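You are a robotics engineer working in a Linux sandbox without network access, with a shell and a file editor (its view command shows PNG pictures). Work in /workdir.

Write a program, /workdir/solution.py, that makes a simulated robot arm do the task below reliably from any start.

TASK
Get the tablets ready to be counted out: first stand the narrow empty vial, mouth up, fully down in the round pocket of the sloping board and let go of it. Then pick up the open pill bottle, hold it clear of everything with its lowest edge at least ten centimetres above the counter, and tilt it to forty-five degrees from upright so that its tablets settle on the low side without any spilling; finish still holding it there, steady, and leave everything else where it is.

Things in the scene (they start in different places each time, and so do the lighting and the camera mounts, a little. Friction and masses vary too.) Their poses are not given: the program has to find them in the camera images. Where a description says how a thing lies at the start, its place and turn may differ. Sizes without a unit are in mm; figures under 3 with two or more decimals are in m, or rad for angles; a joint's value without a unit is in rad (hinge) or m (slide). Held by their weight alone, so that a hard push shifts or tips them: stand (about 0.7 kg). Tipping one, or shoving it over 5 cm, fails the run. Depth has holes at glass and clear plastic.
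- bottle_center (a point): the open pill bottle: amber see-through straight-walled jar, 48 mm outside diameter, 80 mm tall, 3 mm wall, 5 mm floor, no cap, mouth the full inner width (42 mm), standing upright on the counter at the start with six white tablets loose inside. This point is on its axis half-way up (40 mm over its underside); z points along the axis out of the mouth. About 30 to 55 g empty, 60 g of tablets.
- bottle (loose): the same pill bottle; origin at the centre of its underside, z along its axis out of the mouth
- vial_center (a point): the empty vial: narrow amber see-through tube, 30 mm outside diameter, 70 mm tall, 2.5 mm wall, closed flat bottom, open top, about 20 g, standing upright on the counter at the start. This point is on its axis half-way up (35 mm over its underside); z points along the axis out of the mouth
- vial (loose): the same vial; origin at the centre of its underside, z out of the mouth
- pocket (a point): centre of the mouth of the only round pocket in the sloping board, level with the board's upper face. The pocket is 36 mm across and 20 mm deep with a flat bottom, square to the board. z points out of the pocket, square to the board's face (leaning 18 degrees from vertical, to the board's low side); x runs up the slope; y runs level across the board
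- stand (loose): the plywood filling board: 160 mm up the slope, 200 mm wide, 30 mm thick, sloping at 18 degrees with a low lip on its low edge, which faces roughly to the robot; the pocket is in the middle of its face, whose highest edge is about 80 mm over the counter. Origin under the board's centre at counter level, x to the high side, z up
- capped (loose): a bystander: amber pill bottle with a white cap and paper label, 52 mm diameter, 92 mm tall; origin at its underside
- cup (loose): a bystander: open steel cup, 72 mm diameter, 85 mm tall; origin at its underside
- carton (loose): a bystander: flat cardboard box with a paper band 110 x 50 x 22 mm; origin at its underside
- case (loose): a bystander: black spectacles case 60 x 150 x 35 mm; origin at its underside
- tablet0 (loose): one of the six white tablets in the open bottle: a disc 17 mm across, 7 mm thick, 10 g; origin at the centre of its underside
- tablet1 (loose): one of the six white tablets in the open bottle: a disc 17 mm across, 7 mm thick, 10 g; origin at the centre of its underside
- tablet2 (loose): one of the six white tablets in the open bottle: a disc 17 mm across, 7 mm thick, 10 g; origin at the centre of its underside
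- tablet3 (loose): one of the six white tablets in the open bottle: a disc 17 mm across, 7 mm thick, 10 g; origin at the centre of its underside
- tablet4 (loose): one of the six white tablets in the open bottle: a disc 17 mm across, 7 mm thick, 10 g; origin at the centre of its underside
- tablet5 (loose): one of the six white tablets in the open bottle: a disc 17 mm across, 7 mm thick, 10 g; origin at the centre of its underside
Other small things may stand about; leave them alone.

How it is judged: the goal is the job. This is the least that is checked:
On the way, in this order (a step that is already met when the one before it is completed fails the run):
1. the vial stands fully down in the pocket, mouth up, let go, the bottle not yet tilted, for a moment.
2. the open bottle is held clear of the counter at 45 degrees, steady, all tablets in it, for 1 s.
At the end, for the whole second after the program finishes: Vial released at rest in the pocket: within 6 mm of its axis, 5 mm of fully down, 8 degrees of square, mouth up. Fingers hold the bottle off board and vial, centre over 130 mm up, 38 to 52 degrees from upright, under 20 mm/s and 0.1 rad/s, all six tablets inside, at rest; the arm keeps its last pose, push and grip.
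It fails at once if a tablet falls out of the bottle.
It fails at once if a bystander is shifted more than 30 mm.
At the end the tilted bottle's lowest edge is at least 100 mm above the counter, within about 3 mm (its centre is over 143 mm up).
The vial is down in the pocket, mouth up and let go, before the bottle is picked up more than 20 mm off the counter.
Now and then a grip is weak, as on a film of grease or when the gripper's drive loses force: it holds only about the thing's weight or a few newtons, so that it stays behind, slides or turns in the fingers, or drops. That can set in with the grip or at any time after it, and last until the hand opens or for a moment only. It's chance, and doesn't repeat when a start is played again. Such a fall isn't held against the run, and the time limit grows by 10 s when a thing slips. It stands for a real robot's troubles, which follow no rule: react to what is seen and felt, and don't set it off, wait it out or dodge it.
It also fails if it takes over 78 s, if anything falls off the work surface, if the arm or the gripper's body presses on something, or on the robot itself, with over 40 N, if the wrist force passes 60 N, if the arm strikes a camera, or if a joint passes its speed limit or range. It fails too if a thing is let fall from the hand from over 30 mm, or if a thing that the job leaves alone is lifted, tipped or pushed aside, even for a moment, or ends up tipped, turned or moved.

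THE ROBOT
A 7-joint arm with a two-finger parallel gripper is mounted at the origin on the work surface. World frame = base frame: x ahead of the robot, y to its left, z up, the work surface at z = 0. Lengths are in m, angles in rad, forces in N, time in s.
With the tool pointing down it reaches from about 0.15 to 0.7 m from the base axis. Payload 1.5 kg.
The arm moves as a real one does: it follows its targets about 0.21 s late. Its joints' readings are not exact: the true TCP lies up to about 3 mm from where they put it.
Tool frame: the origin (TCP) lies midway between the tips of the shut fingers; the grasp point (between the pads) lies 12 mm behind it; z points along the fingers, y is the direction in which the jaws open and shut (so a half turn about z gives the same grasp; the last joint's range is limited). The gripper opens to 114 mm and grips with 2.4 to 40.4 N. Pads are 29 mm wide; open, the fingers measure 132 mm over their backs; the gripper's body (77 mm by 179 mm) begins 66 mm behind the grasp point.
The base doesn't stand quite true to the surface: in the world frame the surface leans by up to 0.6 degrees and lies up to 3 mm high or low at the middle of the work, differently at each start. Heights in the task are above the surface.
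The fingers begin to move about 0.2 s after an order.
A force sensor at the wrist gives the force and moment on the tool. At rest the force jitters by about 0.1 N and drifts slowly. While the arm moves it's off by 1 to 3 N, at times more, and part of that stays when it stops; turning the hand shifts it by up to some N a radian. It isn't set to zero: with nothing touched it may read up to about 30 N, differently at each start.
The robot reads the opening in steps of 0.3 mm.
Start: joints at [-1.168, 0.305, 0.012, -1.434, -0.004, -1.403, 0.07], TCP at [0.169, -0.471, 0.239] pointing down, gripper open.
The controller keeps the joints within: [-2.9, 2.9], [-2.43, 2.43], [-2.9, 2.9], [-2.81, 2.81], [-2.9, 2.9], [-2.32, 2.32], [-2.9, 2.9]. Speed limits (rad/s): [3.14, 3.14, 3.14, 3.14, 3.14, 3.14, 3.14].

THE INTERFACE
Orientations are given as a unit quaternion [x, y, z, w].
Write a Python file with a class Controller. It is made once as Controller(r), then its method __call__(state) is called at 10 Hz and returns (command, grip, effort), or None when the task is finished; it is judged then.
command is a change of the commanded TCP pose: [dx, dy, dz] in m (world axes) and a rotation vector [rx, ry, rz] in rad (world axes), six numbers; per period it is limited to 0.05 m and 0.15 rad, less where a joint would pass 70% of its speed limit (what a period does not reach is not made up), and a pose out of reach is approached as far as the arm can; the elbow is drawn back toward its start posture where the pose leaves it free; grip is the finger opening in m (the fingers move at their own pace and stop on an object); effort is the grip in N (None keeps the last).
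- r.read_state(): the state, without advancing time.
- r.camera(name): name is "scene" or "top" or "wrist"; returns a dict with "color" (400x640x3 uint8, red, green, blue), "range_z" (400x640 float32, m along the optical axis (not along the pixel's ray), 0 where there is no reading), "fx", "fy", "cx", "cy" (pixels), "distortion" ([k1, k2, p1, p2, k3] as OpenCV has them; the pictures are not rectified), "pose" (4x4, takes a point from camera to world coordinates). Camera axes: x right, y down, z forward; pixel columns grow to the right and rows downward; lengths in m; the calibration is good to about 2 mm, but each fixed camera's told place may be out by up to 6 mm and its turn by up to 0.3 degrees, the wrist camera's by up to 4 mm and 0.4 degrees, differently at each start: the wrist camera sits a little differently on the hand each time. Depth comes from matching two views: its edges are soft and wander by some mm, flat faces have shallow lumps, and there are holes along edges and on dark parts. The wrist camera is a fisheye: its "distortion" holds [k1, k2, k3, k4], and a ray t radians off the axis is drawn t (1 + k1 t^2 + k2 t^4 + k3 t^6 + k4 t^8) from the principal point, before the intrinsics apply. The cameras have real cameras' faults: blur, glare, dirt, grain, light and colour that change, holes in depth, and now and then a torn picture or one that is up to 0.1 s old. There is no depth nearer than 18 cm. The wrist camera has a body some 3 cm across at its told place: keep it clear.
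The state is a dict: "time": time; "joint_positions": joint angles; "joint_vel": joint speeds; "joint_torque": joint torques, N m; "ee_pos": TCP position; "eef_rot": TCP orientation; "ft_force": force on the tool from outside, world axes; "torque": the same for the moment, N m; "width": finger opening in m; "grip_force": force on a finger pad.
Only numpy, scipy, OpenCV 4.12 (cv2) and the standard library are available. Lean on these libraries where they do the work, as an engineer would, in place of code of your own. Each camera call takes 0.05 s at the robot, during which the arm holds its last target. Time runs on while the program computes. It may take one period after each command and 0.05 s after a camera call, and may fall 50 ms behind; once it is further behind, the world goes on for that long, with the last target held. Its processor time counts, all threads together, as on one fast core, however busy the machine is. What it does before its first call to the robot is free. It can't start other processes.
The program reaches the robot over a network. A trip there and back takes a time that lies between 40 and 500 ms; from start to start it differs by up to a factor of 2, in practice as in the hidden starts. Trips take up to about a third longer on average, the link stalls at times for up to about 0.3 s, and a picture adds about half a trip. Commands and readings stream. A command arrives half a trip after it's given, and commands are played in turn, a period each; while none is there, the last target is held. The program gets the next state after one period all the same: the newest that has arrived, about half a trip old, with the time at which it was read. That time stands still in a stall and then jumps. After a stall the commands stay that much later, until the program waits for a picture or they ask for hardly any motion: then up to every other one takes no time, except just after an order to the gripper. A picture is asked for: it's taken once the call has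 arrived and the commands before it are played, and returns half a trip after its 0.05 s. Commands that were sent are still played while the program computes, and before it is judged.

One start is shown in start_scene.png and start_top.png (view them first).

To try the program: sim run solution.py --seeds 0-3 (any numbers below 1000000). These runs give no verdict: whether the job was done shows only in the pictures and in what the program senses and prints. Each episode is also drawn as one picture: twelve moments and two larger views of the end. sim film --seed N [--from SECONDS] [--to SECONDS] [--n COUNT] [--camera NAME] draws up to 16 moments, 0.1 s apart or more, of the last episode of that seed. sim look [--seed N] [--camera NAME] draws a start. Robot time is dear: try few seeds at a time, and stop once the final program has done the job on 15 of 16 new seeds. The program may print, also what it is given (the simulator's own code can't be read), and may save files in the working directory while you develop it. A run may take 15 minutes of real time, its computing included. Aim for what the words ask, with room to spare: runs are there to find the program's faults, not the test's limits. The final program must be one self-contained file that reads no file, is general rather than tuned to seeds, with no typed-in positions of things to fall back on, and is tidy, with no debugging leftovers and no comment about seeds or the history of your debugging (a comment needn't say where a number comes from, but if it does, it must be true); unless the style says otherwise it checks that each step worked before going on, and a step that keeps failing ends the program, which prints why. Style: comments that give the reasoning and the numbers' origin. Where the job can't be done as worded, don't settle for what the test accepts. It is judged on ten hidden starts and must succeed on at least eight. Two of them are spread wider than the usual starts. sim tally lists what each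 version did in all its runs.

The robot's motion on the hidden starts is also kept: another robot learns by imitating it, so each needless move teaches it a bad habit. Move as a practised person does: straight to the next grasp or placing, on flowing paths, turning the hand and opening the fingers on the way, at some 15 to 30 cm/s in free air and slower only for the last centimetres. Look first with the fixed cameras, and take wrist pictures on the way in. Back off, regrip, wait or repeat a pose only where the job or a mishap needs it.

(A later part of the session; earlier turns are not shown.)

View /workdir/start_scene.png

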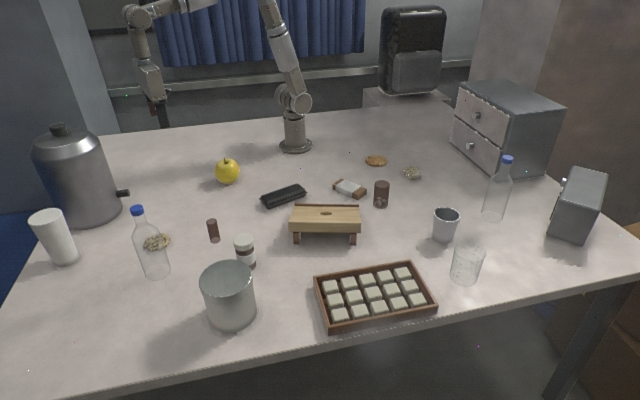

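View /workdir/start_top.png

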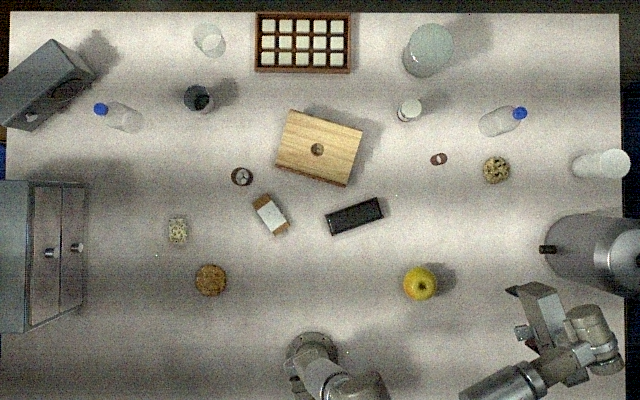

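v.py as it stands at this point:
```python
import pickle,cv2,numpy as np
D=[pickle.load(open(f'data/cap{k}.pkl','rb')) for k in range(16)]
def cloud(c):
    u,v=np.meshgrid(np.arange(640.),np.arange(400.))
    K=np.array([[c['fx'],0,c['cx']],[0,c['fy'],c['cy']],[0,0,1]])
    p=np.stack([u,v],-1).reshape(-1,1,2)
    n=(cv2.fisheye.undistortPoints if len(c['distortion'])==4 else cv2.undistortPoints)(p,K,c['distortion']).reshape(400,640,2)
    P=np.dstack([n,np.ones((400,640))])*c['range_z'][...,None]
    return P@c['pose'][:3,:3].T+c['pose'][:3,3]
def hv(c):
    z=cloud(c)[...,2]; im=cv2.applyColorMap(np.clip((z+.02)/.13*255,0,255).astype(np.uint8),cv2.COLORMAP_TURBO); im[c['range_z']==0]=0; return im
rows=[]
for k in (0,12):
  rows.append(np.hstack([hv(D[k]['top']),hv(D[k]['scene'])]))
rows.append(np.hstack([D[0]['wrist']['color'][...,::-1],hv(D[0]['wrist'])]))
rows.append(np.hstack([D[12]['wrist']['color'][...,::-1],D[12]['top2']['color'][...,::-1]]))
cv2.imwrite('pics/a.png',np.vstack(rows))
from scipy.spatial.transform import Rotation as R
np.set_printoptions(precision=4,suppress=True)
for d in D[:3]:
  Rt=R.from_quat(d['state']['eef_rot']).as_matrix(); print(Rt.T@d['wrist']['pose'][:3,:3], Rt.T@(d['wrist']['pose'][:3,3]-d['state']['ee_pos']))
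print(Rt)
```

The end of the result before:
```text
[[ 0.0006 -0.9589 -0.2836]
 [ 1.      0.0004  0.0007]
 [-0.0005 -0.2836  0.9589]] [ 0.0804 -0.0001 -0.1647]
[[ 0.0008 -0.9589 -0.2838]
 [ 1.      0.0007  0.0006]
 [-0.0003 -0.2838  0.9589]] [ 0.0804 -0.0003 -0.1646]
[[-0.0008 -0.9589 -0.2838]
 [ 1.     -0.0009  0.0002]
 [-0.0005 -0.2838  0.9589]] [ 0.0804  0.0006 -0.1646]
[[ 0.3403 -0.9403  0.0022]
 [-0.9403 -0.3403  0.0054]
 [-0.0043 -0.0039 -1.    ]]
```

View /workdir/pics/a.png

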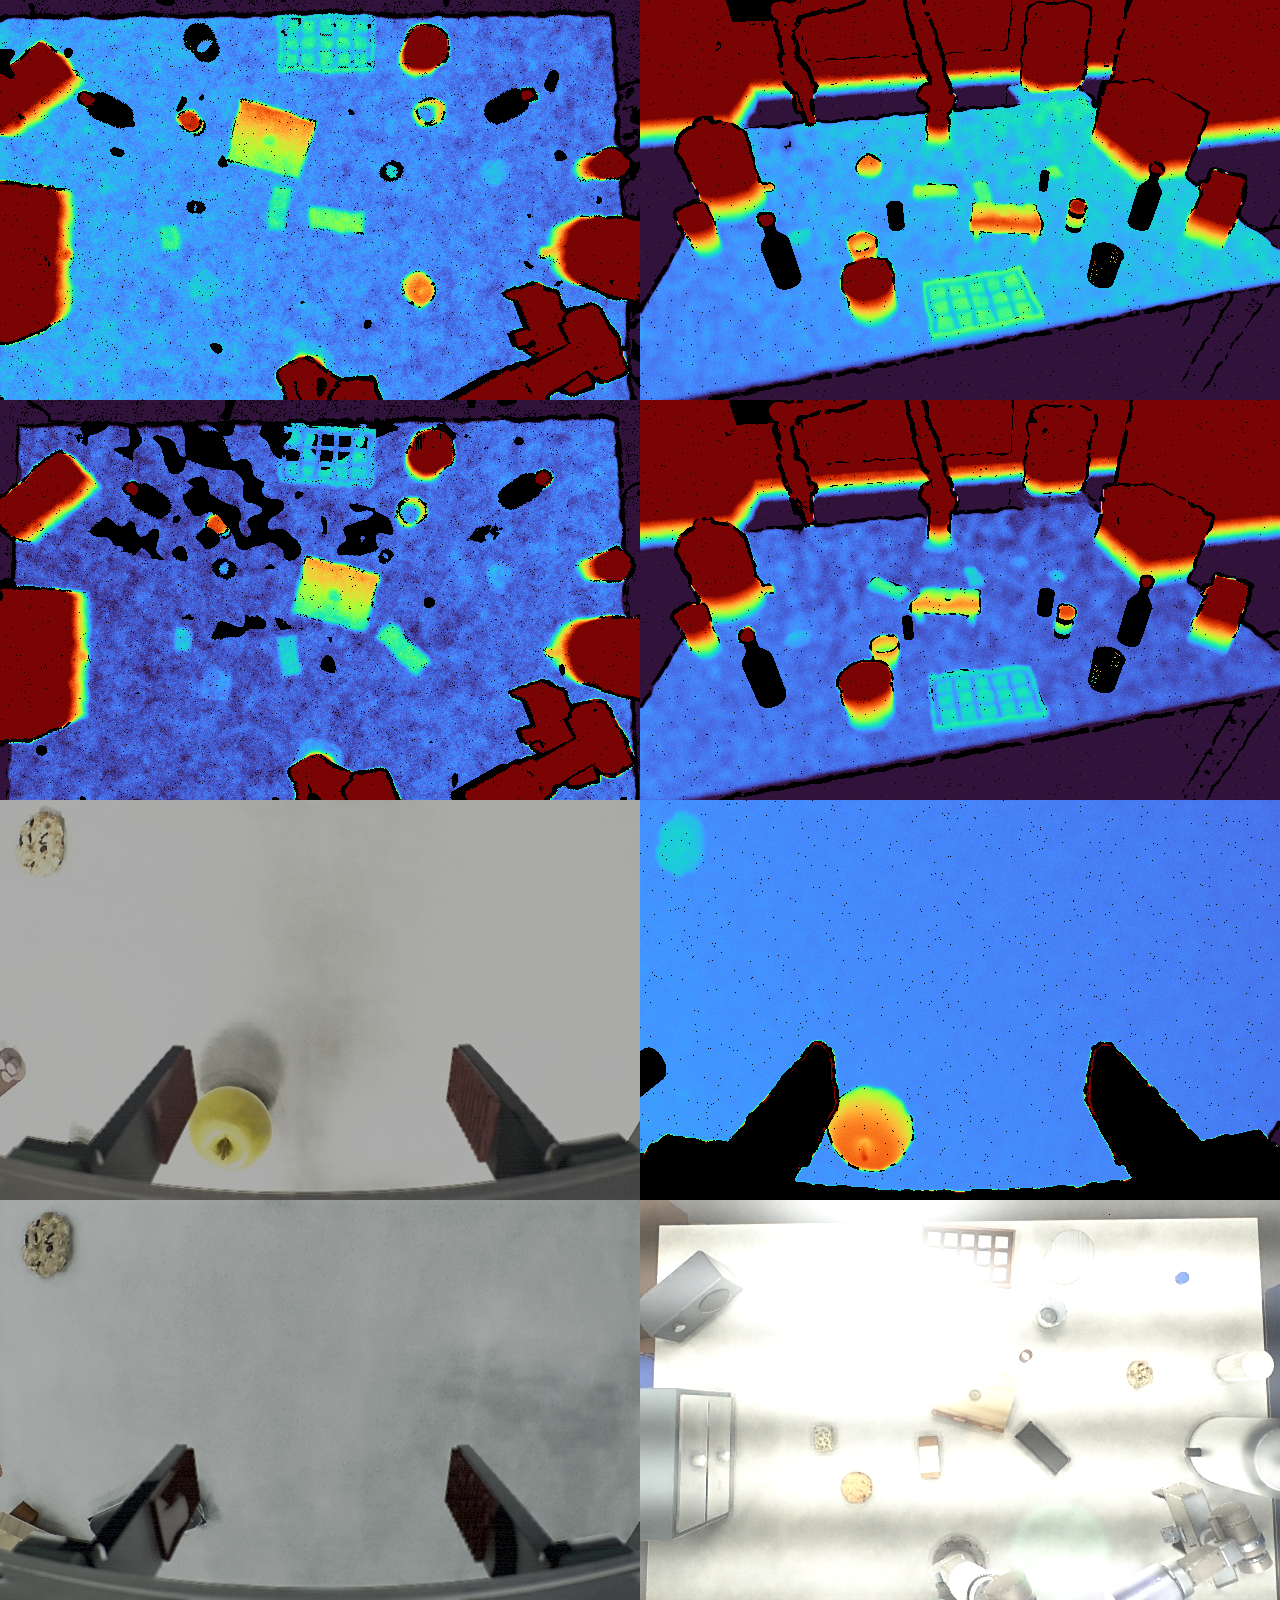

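```bash
cd /workdir; cat > per.py <<'E'
import cv2, numpy as np
from scipy import ndimage, optimize
from scipy.spatial.transform import Rotation
from collections import namedtuple
Tube = namedtuple("Tube", "name radius height wall")
VIAL = Tube("vial", 0.015, 0.070, 0.0025)
BOTTLE = Tube("bottle", 0.024, 0.080, 0.003)
SLOPE=np.radians(18)
UP=np.array([0,0,1.])
class View:
    def __init__(self, shot):
        self.color, self.depth = shot["color"], shot["range_z"]
        self.K = np.array([[shot["fx"], 0, shot["cx"]], [0, shot["fy"], shot["cy"]], [0, 0, 1]])
        self.dist = np.asarray(shot["distortion"], float)
        self.fisheye = len(self.dist) == 4
        self.R, self.t = shot["pose"][:3, :3], shot["pose"][:3, 3]
    def project(self, pts):
        pts = np.asarray(pts, float)
        local = ((pts - self.t) @ self.R).reshape(-1, 1, 3)
        zero = np.zeros(3)
        if self.fisheye: px = cv2.fisheye.projectPoints(local, zero, zero, self.K, self.dist)[0]
        else: px = cv2.projectPoints(local, zero, zero, self.K, self.dist)[0]
        return px.reshape(pts.shape[:-1] + (2,))
    def rays(self, px):
        undo = cv2.fisheye.undistortPoints if self.fisheye else cv2.undistortPoints
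        n = undo(np.asarray(px, float).reshape(-1, 1, 2), self.K, self.dist)[:, 0]
        return np.c_[n, np.ones(len(n))] @ self.R.T
    def cloud(self, step=2):
        v, u = np.nonzero(self.depth[::step, ::step] > 0)
        v, u = v*step, u*step
        return self.t + self.rays(np.c_[u, v]) * self.depth[v, u, None]
    def on_plane(self, px, point, normal):
        d = self.rays(px)
        return self.t + d * (((point - self.t) @ normal) / (d @ normal))[:, None]
def amber(view):
    c=cv2.GaussianBlur(view.color.astype(np.float32),(0,0),0.8)
    small=cv2.resize(view.color,None,fx=.25,fy=.25,interpolation=cv2.INTER_AREA)
    bg=cv2.resize(cv2.medianBlur(small,21),view.color.shape[1::-1]).astype(np.float32)
    l=np.log((c+5)/(bg+5))
    return l
E
cat > v.py <<'E'
import pickle
from per import *
D=[pickle.load(open(f'data/cap{k}.pkl','rb')) for k in range(16)]
pos={0:((196,207),(391,171)),7:((392,133),(192,172)),9:((377,193),(226,208)),10:((189,146),(361,165)),12:((385,156),(224,168)),13:((221,168),(448,178))}
rows=[]
for k,ps in pos.items():
  t=View(D[k]['top']);s=View(D[k]['scene']);row=[]
  for p in ps:
    P=t.on_plane([p],UP*.035,UP)[0]
    for v in (t,s):
      u,w=v.project(P).astype(int); l=amber(v)
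      cr=lambda a:cv2.resize(a[w-20:w+20,u-20:u+20],None,fx=4,fy=4,interpolation=cv2.INTER_NEAREST)
      row+= [cr(v.color[...,::-1]), cr(np.dstack([(v.depth==0)*255,np.clip(-l[...,2]*255,0,255),np.clip((l[...,0]-l[...,1])*700,0,255)]).astype(np.uint8))]
  rows.append(np.hstack(row))
cv2.imwrite('pics/a.png',np.vstack(rows))
E
python3 v.py
```

View /workdir/pics/a.png

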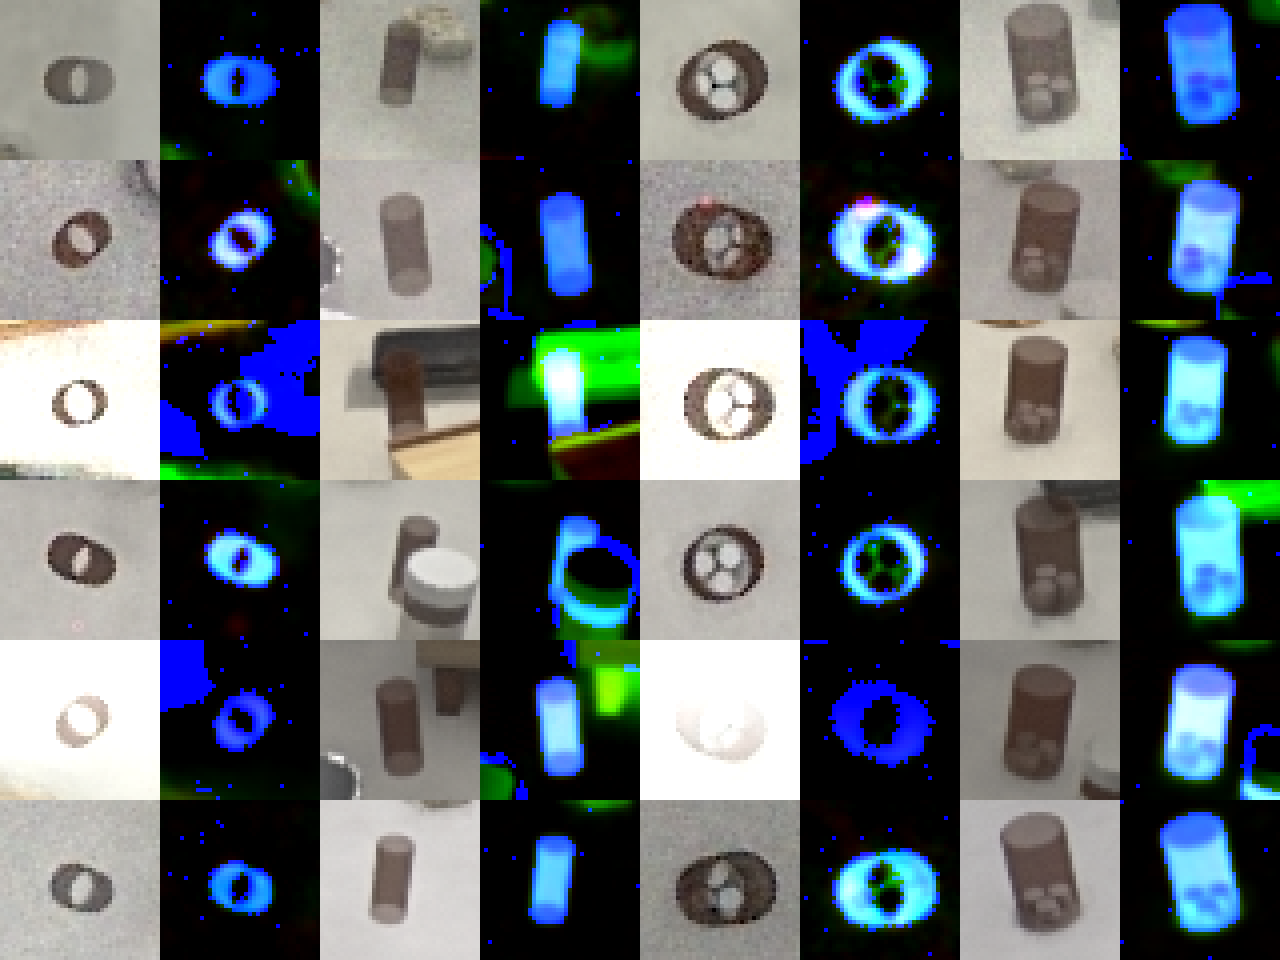

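```bash
cd /workdir; cat > per.py <<'E'
from collections import namedtuple

import cv2
import numpy as np
from scipy import ndimage, optimize
from scipy.spatial.transform import Rotation, Slerp

cv2.setNumThreads(1)
Tube = namedtuple("Tube", "name radius height wall")
VIAL = Tube("vial", 0.015, 0.070, 0.0025)
BOTTLE = Tube("bottle", 0.024, 0.080, 0.003)
SLOPE=np.radians(18)
POCKET_HEIGHT=0.080-0.080*np.sin(SLOPE)
UP=np.array([0,0,1.])
CELL=0.005
GRID_ORIGIN=np.array([-0.05,-0.75]); GRID_SHAPE=(180,300)
def unit(v): return v/np.linalg.norm(v)
def basis(axis):
    a=unit(np.cross(axis, np.eye(3)[np.argmin(np.abs(axis))]))
    return a,np.cross(axis,a)
def circle(centre,axis,radius,n=32):
    a,b=basis(axis); t=np.linspace(0,2*np.pi,n,endpoint=False)[:,None]
    return centre+radius*(np.cos(t)*a+np.sin(t)*b)
class View:
    def __init__(self, shot):
        self.color, self.depth = shot["color"], shot["range_z"]
        self.K = np.array([[shot["fx"], 0, shot["cx"]], [0, shot["fy"], shot["cy"]], [0, 0, 1]])
        self.dist = np.asarray(shot["distortion"], float)
        self.fisheye = len(self.dist) == 4
        self.R, self.t = shot["pose"][:3, :3], shot["pose"][:3, 3]
        self.holes=(self.depth<=0).astype(np.float32)
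    def project(self, pts):
        pts = np.asarray(pts, float)
        local = ((pts - self.t) @ self.R).reshape(-1, 1, 3)
        zero = np.zeros(3)
        if self.fisheye: px = cv2.fisheye.projectPoints(local, zero, zero, self.K, self.dist)[0]
        else: px = cv2.projectPoints(local, zero, zero, self.K, self.dist)[0]
        return px.reshape(pts.shape[:-1] + (2,))
    def rays(self, px):
        undo = cv2.fisheye.undistortPoints if self.fisheye else cv2.undistortPoints
        n = undo(np.asarray(px, float).reshape(-1, 1, 2), self.K, self.dist)[:, 0]
        return np.c_[n, np.ones(len(n))] @ self.R.T
    def cloud(self, step=2):
        v, u = np.nonzero(self.depth[::step, ::step] > 0)
        v, u = v*step, u*step
        return self.t + self.rays(np.c_[u, v]) * self.depth[v, u, None]
    def on_plane(self, px, point, normal):
        d = self.rays(px)
        return self.t + d * (((point - self.t) @ normal) / (d @ normal))[:, None]
def fit_plane(pts, guess, bands):
    A=np.c_[pts[:,:2],np.ones(len(pts))]; c=np.asarray(guess,float)
    for band in bands:
        near=np.abs(A@c-pts[:,2])<band
        if near.sum()<50: return None
        c=np.linalg.lstsq(A[near],pts[near,2],rcond=None)[0]
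    return c
def cell_xy(i,j): return GRID_ORIGIN+CELL*np.stack([i,j],-1)
def height_map(view):
    p=view.cloud()
    ij=np.rint((p[:,:2]-GRID_ORIGIN)/CELL).astype(int)
    ok=((ij>=0)&(ij<GRID_SHAPE)).all(1); p,ij=p[ok],ij[ok]
    table=fit_plane(p[::7],[0,0,0],(.025,.012,.006))
    H=np.full(GRID_SHAPE,np.nan,np.float32)
    np.fmax.at(H,tuple(ij.T),p[:,2]-p[:,:2]@table[:2]-table[2])
    near=ndimage.distance_transform_edt(np.isnan(H),return_indices=True)
    H=np.where(near[0]<=1.5,H[tuple(near[1])],np.nan)
    return H,table
def find_board(H):
    k=np.arange(-26,27)*CELL; X,Y=np.meshgrid(k,k,indexing='ij')
    strips=np.linspace(-.06,.06,5)
    layers=[np.where(np.isnan(H),.3,np.abs(H-POCKET_HEIGHT-u*np.tan(SLOPE))<.011).astype(np.float32) for u in strips]
    best=(0,)
    for yaw in np.radians(np.arange(-60,61,10)):
        U,V=X*np.cos(yaw)+Y*np.sin(yaw),Y*np.cos(yaw)-X*np.sin(yaw)
        sc=0
        for u,l in zip(strips,layers):
            m=((np.abs(U-u)<.015)&(np.abs(V)<.1)).astype(np.float32)
            sc=sc+cv2.filter2D(l,-1,m/m.sum()/5,borderType=cv2.BORDER_CONSTANT)
        if sc.max()>best[0]: best=(sc.max(),yaw,cell_xy(*np.unravel_index(sc.argmax(),sc.shape)))
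    sc,yaw,c=best
    xy=cell_xy(*np.indices(H.shape))
    up=np.array([np.cos(yaw),np.sin(yaw)])
    rel=xy-c; U,V=rel@up,rel@[-up[1],up[0]]
    face=(np.abs(U)<.09)&(np.abs(V)<.12)&(np.abs(H-POCKET_HEIGHT-U*np.tan(SLOPE))<.014)&(H>.022)
    face=ndimage.binary_opening(face,iterations=2)
    (cx,cy),size,ang=cv2.minAreaRect(xy[face].astype(np.float32))
    inner=ndimage.binary_erosion(face,iterations=3)
    g=np.linalg.lstsq(np.c_[xy[inner],np.ones(inner.sum())],H[inner],rcond=None)[0]
    return sc,np.degrees(yaw),c,np.array([cx,cy]),np.array(size),(ang+45)%90-45,np.degrees(np.arctan2(g[1],g[0])),np.degrees(np.arctan(np.hypot(*g[:2])))
def template(view,tube,base,axis,band):
    top=base+axis*tube.height
    rings=view.project(np.array([circle(c,axis,r) for r in (tube.radius,tube.radius-tube.wall) for c in (base,top)]))
    lo=np.floor(rings.min((0,1))).astype(int)-band-1; size=np.ceil(rings.max((0,1))).astype(int)+band+2-lo
    def fill(p):
        m=np.zeros(size[::-1],np.uint8)
        return cv2.fillConvexPoly(m,cv2.convexHull(np.rint((p.reshape(-1,2)-lo)*16).astype(np.int32)),1,shift=4)
    body=fill(rings[:2]); wall=body&~(fill(rings[2])&fill(rings[3]))
    around=cv2.dilate(body,np.ones((2*band+1,)*2,np.uint8))-wall
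    return (wall/max(wall.sum(),1)-around/around.sum()).astype(np.float32),lo
def match(view,tube,base,axis,shifts,band=2):
    k,lo=template(view,tube,base,axis,band)
    mid=base+axis*tube.height/2
    d=view.project(mid+shifts)-view.project(mid)
    m=int(np.abs(d).max())+2
    size=np.array(k.shape[::-1])+2*m
    patch=cv2.getRectSubPix(view.holes,tuple(map(int,size)),tuple(lo-m+(size-1)/2))
    resp=cv2.matchTemplate(patch,k,cv2.TM_CCORR)
    return ndimage.map_coordinates(resp,(d+m).T[::-1],order=1)
def shifts(reach,step):
    k=np.arange(-reach,reach+step/2,step); X,Y=np.meshgrid(k,k)
    return np.c_[X.ravel(),Y.ravel(),np.zeros(X.size)]
def find_tubes(views,tube):
    seeds=[]
    for v in views:
        m=cv2.morphologyEx(v.holes.astype(np.uint8),cv2.MORPH_OPEN,np.ones((2,2),np.uint8))
        m=cv2.morphologyEx(m,cv2.MORPH_CLOSE,np.ones((2,2),np.uint8))
        n,_,stats,cen=cv2.connectedComponentsWithStats(m)
        ok=(stats[:,4]>25)&(stats[:,4]<1500)
        seeds+=list(v.on_plane(cen[ok],UP*tube.height/2,UP)*[1,1,0])
    out=[]; S=shifts(.03,.002)
    for p in seeds:
        if not(p[0]>0 and .15<np.hypot(*p[:2])<.78): continue
        r=[ndimage.maximum_filter(match(v,tube,p,UP,S).reshape(31,31),3).ravel() for v in views]
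        i=np.argmax(sum(r)); out.append((float(sum(r)[i]/len(r)),p+S[i],[round(float(x[i]),2) for x in r]))
    out.sort(key=lambda o:-o[0]); keep=[]
    for o in out:
        if all(np.linalg.norm(o[1]-k[1])>.04 for k in keep): keep.append(o)
    return keep
E
cat > v.py <<'E'
import pickle,time
from per import *
np.set_printoptions(precision=3,suppress=True)
for k in range(16):
  d=pickle.load(open(f'data/cap{k}.pkl','rb'))
  t0=time.time()
  t=View(d['top']);s=View(d['scene'])
  H,tab=height_map(t);H2,tab2=height_map(s); t1=time.time()
  b=find_board(np.where(np.isnan(H),H2,H)); t2=time.time()
  print(k,'board',*[np.round(x,3) for x in b],tab)
  for tube in (VIAL,BOTTLE):
    print('   ',tube.name,*[(round(a,2),p[:2],r) for a,p,r in find_tubes([t,s],tube)[:3]])
  print('    time',np.array([t1-t0,t2-t1,time.time()-t2]))
E
python3 v.py | sed 's/array//g'
```

```text
0 board 0.928 -20.0 [0.605 0.1  ] [0.6   0.103] [0.204 0.163] -16.699 -13.74 18.561 [-0.     0.007  0.004]
    vial (0.65, ([0.422, 0.297]), [0.74, 0.57]) (0.35, ([ 0.507, -0.225]), [0.26, 0.43]) (0.21, ([0.565, 0.501]), [0.41, 0.01])
    bottle (0.72, ([ 0.513, -0.22 ]), [0.76, 0.67]) (0.32, ([0.417, 0.297]), [0.18, 0.46]) (0.25, ([0.641, 0.302]), [0.26, 0.24])
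    time [0.154 0.693 0.34 ]
1 board 0.912 0.0 [0.595 0.08 ] [0.593 0.084] [0.158 0.203] 3.814 3.849 18.945 [ 0.009  0.    -0.003]
    vial (0.81, ([0.371, 0.389]), [0.78, 0.84]) (0.38, ([ 0.426, -0.403]), [0.33, 0.44]) (0.22, ([ 0.161, -0.678]), [0.23, 0.21])
    bottle (0.83, ([ 0.417, -0.396]), [0.79, 0.86]) (0.33, ([0.363, 0.385]), [0.21, 0.45]) (0.15, ([ 0.166, -0.683]), [0.19, 0.11])
    time [0.119 0.537 0.252]
2 board 0.891 20.0 [0.57  0.075] [0.569 0.072] [0.158 0.207] 14.47 18.834 19.25 [-0.011  0.004  0.007]
    vial (0.73, ([0.498, 0.361]), [0.74, 0.72]) (0.37, ([ 0.42 , -0.326]), [0.29, 0.46]) (0.25, ([0.135, 0.438]), [0.48, 0.01])
    bottle (0.7, ([ 0.409, -0.33 ]), [0.62, 0.78]) (0.32, ([0.511, 0.359]), [0.18, 0.46]) (0.15, ([0.146, 0.422]), [0.3, 0.0])
    time [0.096 0.499 0.321]
3 board 0.897 -20.0 [0.6  0.04] [0.601 0.043] [0.205 0.165] -13.392 -15.295 17.26 [-0.006  0.001  0.001]
    vial (0.71, ([0.419, 0.222]), [0.74, 0.68]) (0.35, ([ 0.509, -0.198]), [0.25, 0.45]) (0.33, ([0.239, 0.55 ]), [0.66, -0.01])
    bottle (0.73, ([ 0.515, -0.189]), [0.77, 0.69]) (0.37, ([0.608, 0.476]), [0.31, 0.43]) (0.28, ([0.428, 0.223]), [0.09, 0.47])
    time [0.086 0.541 0.32 ]
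4 board 0.909 -20.0 [ 0.615 -0.015] [ 0.615 -0.015] [0.201 0.162] -14.744 -14.088 18.876 [ 0.004  0.008 -0.   ]
    vial (0.76, ([0.5  , 0.338]), [0.73, 0.79]) (0.34, ([ 0.586, -0.218]), [0.24, 0.44]) (0.25, ([ 0.209, -0.634]), [0.34, 0.15])
    bottle (0.82, ([ 0.576, -0.215]), [0.78, 0.87]) (0.3, ([0.491, 0.336]), [0.16, 0.44]) (0.2, ([ 0.21 , -0.631]), [0.23, 0.17])
    time [0.094 0.582 0.305]
5 board 0.923 -10.0 [0.685 0.15 ] [0.684 0.15 ] [0.207 0.158] -9.462 -12.747 18.34 [ 0.009  0.008 -0.007]
    vial (0.72, ([0.4  , 0.363]), [0.76, 0.68]) (0.35, ([ 0.602, -0.26 ]), [0.31, 0.39]) (0.23, ([0.649, 0.307]), [0.24, 0.21])
    bottle (0.77, ([ 0.609, -0.251]), [0.75, 0.78]) (0.33, ([0.394, 0.356]), [0.2, 0.46]) (0.25, ([0.653, 0.32 ]), [0.25, 0.25])
    time [0.09  0.579 0.306]
6 board 0.913 0.0 [ 0.665 -0.045] [ 0.664 -0.044] [0.204 0.159] -4.97 -7.321 18.027 [-0.001  0.009  0.   ]
    vial (0.75, ([ 0.366, -0.275]), [0.68, 0.82]) (0.36, ([0.437, 0.252]), [0.28, 0.45]) (0.24, ([ 0.155, -0.676]), [0.26, 0.22])
    bottle (0.83, ([0.425, 0.252]), [0.78, 0.87]) (0.3, ([ 0.376, -0.272]), [0.16, 0.45]) (0.18, ([ 0.163, -0.673]), [0.18, 0.18])
    time [0.085 0.536 0.393]
7 board 0.926 0.0 [0.6  0.07] [0.599 0.075] [0.201 0.162] -4.764 -1.664 17.7 [-0.007 -0.001  0.009]
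    vial (0.81, ([ 0.624, -0.225]), [0.75, 0.88]) (0.37, ([0.524, 0.307]), [0.31, 0.42]) (0.2, ([0.664, 0.259]), [0.18, 0.23])
    bottle (0.8, ([0.511, 0.307]), [0.76, 0.84]) (0.3, ([ 0.617, -0.23 ]), [0.13, 0.46]) (0.23, ([0.675, 0.265]), [0.18, 0.28])
    time [0.098 0.511 0.281]
8 board 0.923 10.0 [ 0.5   -0.035] [ 0.499 -0.034] [0.158 0.202] 9.782 7.522 16.923 [-0.004 -0.002  0.001]
    vial (0.77, ([ 0.399, -0.202]), [0.76, 0.78]) (0.37, ([0.552, 0.287]), [0.28, 0.47]) (0.24, ([ 0.319, -0.186]), [0.42, 0.06])
    bottle (0.8, ([0.567, 0.284]), [0.8, 0.79]) (0.29, ([ 0.399, -0.195]), [0.11, 0.46]) (0.16, ([ 0.21 , -0.637]), [0.15, 0.16])
    time [0.087 0.521 0.36 ]
9 board 0.804 10.0 [ 0.575 -0.085] [ 0.575 -0.085] [0.157 0.202] 5.44 11.202 17.915 [-0.006 -0.004 -0.002]
    vial (0.58, ([ 0.456, -0.176]), [0.42, 0.75]) (0.41, ([0.438, 0.43 ]), [0.8, 0.01]) (0.35, ([0.422, 0.23 ]), [0.22, 0.48])
    bottle (0.72, ([0.425, 0.223]), [0.58, 0.86]) (0.32, ([ 0.463, -0.184]), [0.24, 0.4]) (0.28, ([0.727, 0.294]), [0.33, 0.23])
    time [0.11  0.615 0.466]
10 board 0.927 -10.0 [0.54 0.07] [0.536 0.071] [0.206 0.159] -13.134 -11.403 18.647 [-0.008  0.008  0.002]
    vial (0.61, ([0.552, 0.327]), [0.76, 0.47]) (0.36, ([ 0.521, -0.147]), [0.26, 0.46]) (0.22, ([ 0.555, -0.542]), [0.28, 0.16])
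    bottle (0.81, ([ 0.512, -0.138]), [0.71, 0.91]) (0.24, ([0.562, 0.322]), [0.18, 0.31]) (0.22, ([ 0.563, -0.544]), [0.23, 0.21])
    time [0.087 0.457 0.314]
11 board 0.918 -10.0 [0.67 0.11] [0.67  0.114] [0.208 0.163] -11.31 -11.953 18.72 [ 0.009 -0.002 -0.01 ]
    vial (0.76, ([0.552, 0.384]), [0.8, 0.73]) (0.38, ([ 0.554, -0.211]), [0.31, 0.45]) (0.36, ([ 0.657, -0.356]), [0.68, 0.05])
    bottle (0.83, ([ 0.546, -0.215]), [0.77, 0.9]) (0.31, ([0.562, 0.383]), [0.22, 0.41]) (0.2, ([0.689, 0.302]), [0.21, 0.19])
    time [0.149 0.526 0.242]
12 board 0.907 -10.0 [ 0.45 -0.05] [ 0.449 -0.051] [0.204 0.156] -14.621 -15.526 18.162 [ 0.001 -0.004 -0.006]
    vial (0.8, ([ 0.554, -0.187]), [0.74, 0.87]) (0.4, ([0.529, 0.247]), [0.33, 0.47]) (0.32, ([0.559, 0.367]), [0.64, -0.01])
    bottle (0.82, ([0.523, 0.248]), [0.76, 0.88]) (0.31, ([0.671, 0.233]), [0.36, 0.26]) (0.28, ([0.601, 0.29 ]), [0.44, 0.11])
    time [0.099 0.524 0.354]
13 board 0.911 -10.0 [0.665 0.025] [0.666 0.027] [0.204 0.156] -8.616 -11.352 17.91 [0.    0.005 0.006]
    vial (0.76, ([0.525, 0.248]), [0.7, 0.82]) (0.37, ([ 0.502, -0.363]), [0.3, 0.44]) (0.26, ([ 0.598, -0.317]), [0.56, -0.04])
    bottle (0.82, ([ 0.492, -0.36 ]), [0.79, 0.86]) (0.28, ([0.519, 0.249]), [0.11, 0.45]) (0.23, ([ 0.57 , -0.549]), [0.07, 0.39])
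    time [0.121 0.563 0.242]
14 board 0.927 10.0 [0.605 0.01 ] [0.601 0.007] [0.161 0.209] 15.524 12.915 18.807 [ 0.005 -0.005 -0.01 ]
    vial (0.8, ([ 0.525, -0.366]), [0.76, 0.85]) (0.36, ([0.616, 0.178]), [0.27, 0.45]) (0.29, ([ 0.138, -0.117]), [0.57, 0.0])
    bottle (0.83, ([0.604, 0.179]), [0.78, 0.88]) (0.34, ([ 0.517, -0.368]), [0.19, 0.48]) (0.25, ([ 0.676, -0.279]), [0.43, 0.07])
    time [0.086 0.552 0.316]
15 board 0.922 -20.0 [ 0.585 -0.02 ] [ 0.581 -0.018] [0.205 0.158] -15.255 -16.5 18.01 [-0.001  0.01  -0.002]
    vial (0.75, ([ 0.533, -0.356]), [0.77, 0.74]) (0.39, ([0.606, 0.253]), [0.34, 0.44]) (0.29, ([ 0.171, -0.664]), [0.27, 0.3])
    bottle (0.84, ([0.617, 0.241]), [0.79, 0.88]) (0.33, ([ 0.54 , -0.347]), [0.2, 0.45]) (0.19, ([ 0.179, -0.669]), [0.18, 0.2])
    time [0.086 0.698 0.379]
```

```bash
cd /workdir; cat > ex_body.py <<'E'
import pickle,os
def hand(axis,heading):
    z=-unit(axis); x=np.array([np.cos(heading),np.sin(heading),0]); x=unit(x-z*(x@z))
    return Rotation.from_matrix(np.c_[x,np.cross(z,x),z])
class Controller:
    def __init__(s,r):
        s.r=r; s.job=s.run(); s.log=[]; s.pics={}; s.grip=.114; s.eff=10; s.pos=None; s.tag=''
    def __call__(s,st):
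        s.st=st
        if s.pos is None: s.pos=st['ee_pos'].copy(); s.rot=Rotation.from_quat(st['eef_rot'])
        c=next(s.job,None)
        s.log.append((st,s.pos.copy(),s.rot.as_quat(),s.tag))
        if c is None:
            k=len([f for f in os.listdir('/workdir/data') if f.startswith('ex')])
            pickle.dump((s.log,s.pics),open('/workdir/data/ex%d.pkl'%k,'wb'))
            return None
        return c,s.grip,s.eff
    def step(s,p,R):
        c=np.r_[p-s.pos,(R*s.rot.inv()).as_rotvec()]; s.pos,s.rot=p,R; return c
    def hold(s,n):
        for _ in range(n): yield np.zeros(6)
    def move(s,*legs):
        T=[0];P=[s.pos];Q=[s.rot]
        for p,R,v in legs:
            T.append(T[-1]+max(np.linalg.norm(p-P[-1])/v,(R*Q[-1].inv()).magnitude()/.9,.01));P.append(p);Q.append(R)
        t=np.clip(np.arange(-3,np.ceil(T[-1]/.1)+4)*.1,0,T[-1])
        p=np.array([np.interp(t,T,c) for c in np.array(P).T]).T; q=Slerp(T,Rotation.concatenate(Q))(t)
        for i in range(1,len(t)-3): yield s.step(p[i:i+4].mean(0),q[i:i+4].mean())
    def pic(s,name,cam='wrist'):
        c=s.r.camera(cam); s.pics[name]=(c,s.r.read_state(),s.pos.copy(),s.rot.as_quat()); return View(c)
    def pick(s,tube,p,depth):
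        R=hand(UP,np.arctan2(p[1],p[0])); s.grip=2*tube.radius+.035; s.tag='to'+tube.name
        yield from s.move((np.r_[s.pos[:2],.22],s.rot,.2),(p+UP*.2,R,.28),(p+UP*(tube.height+.045),R,.2))
        s.pic(tube.name+'0'); yield from s.hold(2); s.pic(tube.name+'1'); yield from s.hold(3); v=s.pic(tube.name+'2')
        S=shifts(.02,.0005); r=match(v,tube,p,UP,S,5); print(tube.name,p,S[r.argmax()],r.max()); p=p+S[r.argmax()]
        s.tag='down'
        yield from s.move((p+UP*(tube.height+.015),R,.1),(p+UP*depth,R,.1)); yield from s.hold(3)
        s.pic(tube.name+'open'); s.tag='close'; s.grip=0; yield from s.hold(12); s.pic(tube.name+'shut'); print(s.st['width'],s.st['grip_force'])
        return p,R
    def run(s):
        t=s.pic('top','top'); sc=s.pic('scene','scene')
        H,tab=height_map(t); b=find_board(H); pv=find_tubes([t,sc],VIAL)[0][1]; pb=find_tubes([t,sc],BOTTLE)[0][1]
        c=np.r_[b[3],POCKET_HEIGHT]; yaw=np.radians(b[6]); up=np.array([np.cos(yaw),np.sin(yaw),0]); n=UP*np.cos(SLOPE)-up*np.sin(SLOPE)
        s.pics['info']=(c,n,pv,pb)
        pv,R0=yield from s.pick(VIAL,pv,.04)
        R=hand(n,yaw); s.tag='carry'; X=R.apply([1,0,0]);Y=R.apply([0,1,0])
        yield from s.move((pv+UP*.18,R0,.2),(c+n*.14,R,.25)); yield from s.hold(4); s.pic('p100')
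        yield from s.move((c+n*.09-X*.025,R,.1)); yield from s.hold(4); s.pic('p50off')
        yield from s.move((c+n*.07,R,.1)); yield from s.hold(4); s.pic('p30')
        yield from s.move((c+n*.055+Y*.05,R,.1)); yield from s.hold(4); f0=s.st['ft_force']; s.tag='touch'
        for i in range(30):
            yield s.step(s.pos-n*.001,R)
            if (s.st['ft_force']-f0)@n>4: break
        yield from s.hold(8); s.pic('touch'); s.tag='back'
        yield from s.move((c+n*.14,R,.15),(pv+UP*.18,R0,.25),(pv+UP*.06,R0,.15),(pv+UP*.04,R0,.04)); yield from s.hold(3); s.grip=.065; s.tag='open'; yield from s.hold(10)
        s.eff=20
        pb,R=yield from s.pick(BOTTLE,pb,.033); s.tag='lift'
        yield from s.move((pb+UP*.2,R,.15)); yield from s.hold(5); s.pic('lifted'); s.tag='tilt'
        yield from s.move((pb+UP*.2,R*Rotation.from_rotvec([0,np.pi/4,0]),.15)); yield from s.hold(15); s.pic('tilted'); s.pic('scene2','scene')
E
cat per.py ex_body.py > ex.py; sim run ex.py --seeds 0-1; ls pics
```

```text
seed 0: ran (37.55 s, 0.23 s of it while the program computed)
  peaks (forces smoothed over 0.04 s; joint_speed as a share of its limit): {'wrist_N': 11.92, 'joint_speed': 0.44}
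  printed:
    vial [0.42198648 0.29512253 0.        ] [-0.005  -0.0035  0.    ] 0.89068407
    0.028623 9.983222811715677
    bottle [ 0.5130091  -0.21947806  0.        ] [-0.0035  0.0015  0.    ] 0.9198774
    0.04803399999999999 19.960435052194043
seed 1: ran (37.63 s, 0.18 s of it while the program computed)
  peaks (forces smoothed over 0.04 s; joint_speed as a share of its limit): {'wrist_N': 9.9, 'joint_speed': 0.43}
  printed:
    vial [0.49682199 0.36164087 0.        ] [ 0.0065 -0.002   0.    ] 0.86372393
    0.030267999999999996 9.990943539355449
    bottle [ 0.40748491 -0.32967746  0.        ] [0.0065 0.001  0.    ] 0.87770504
    0.048362999999999996 19.999988395138644
seed 0 drawn, picture: /workdir/pics/film_18_0.png
seed 1 drawn, picture: /workdir/pics/film_18_1.png
2 run
a.png
film_18_0.png
film_18_1.png
scene0.png
scene1.png
top0.png
top1.png
```

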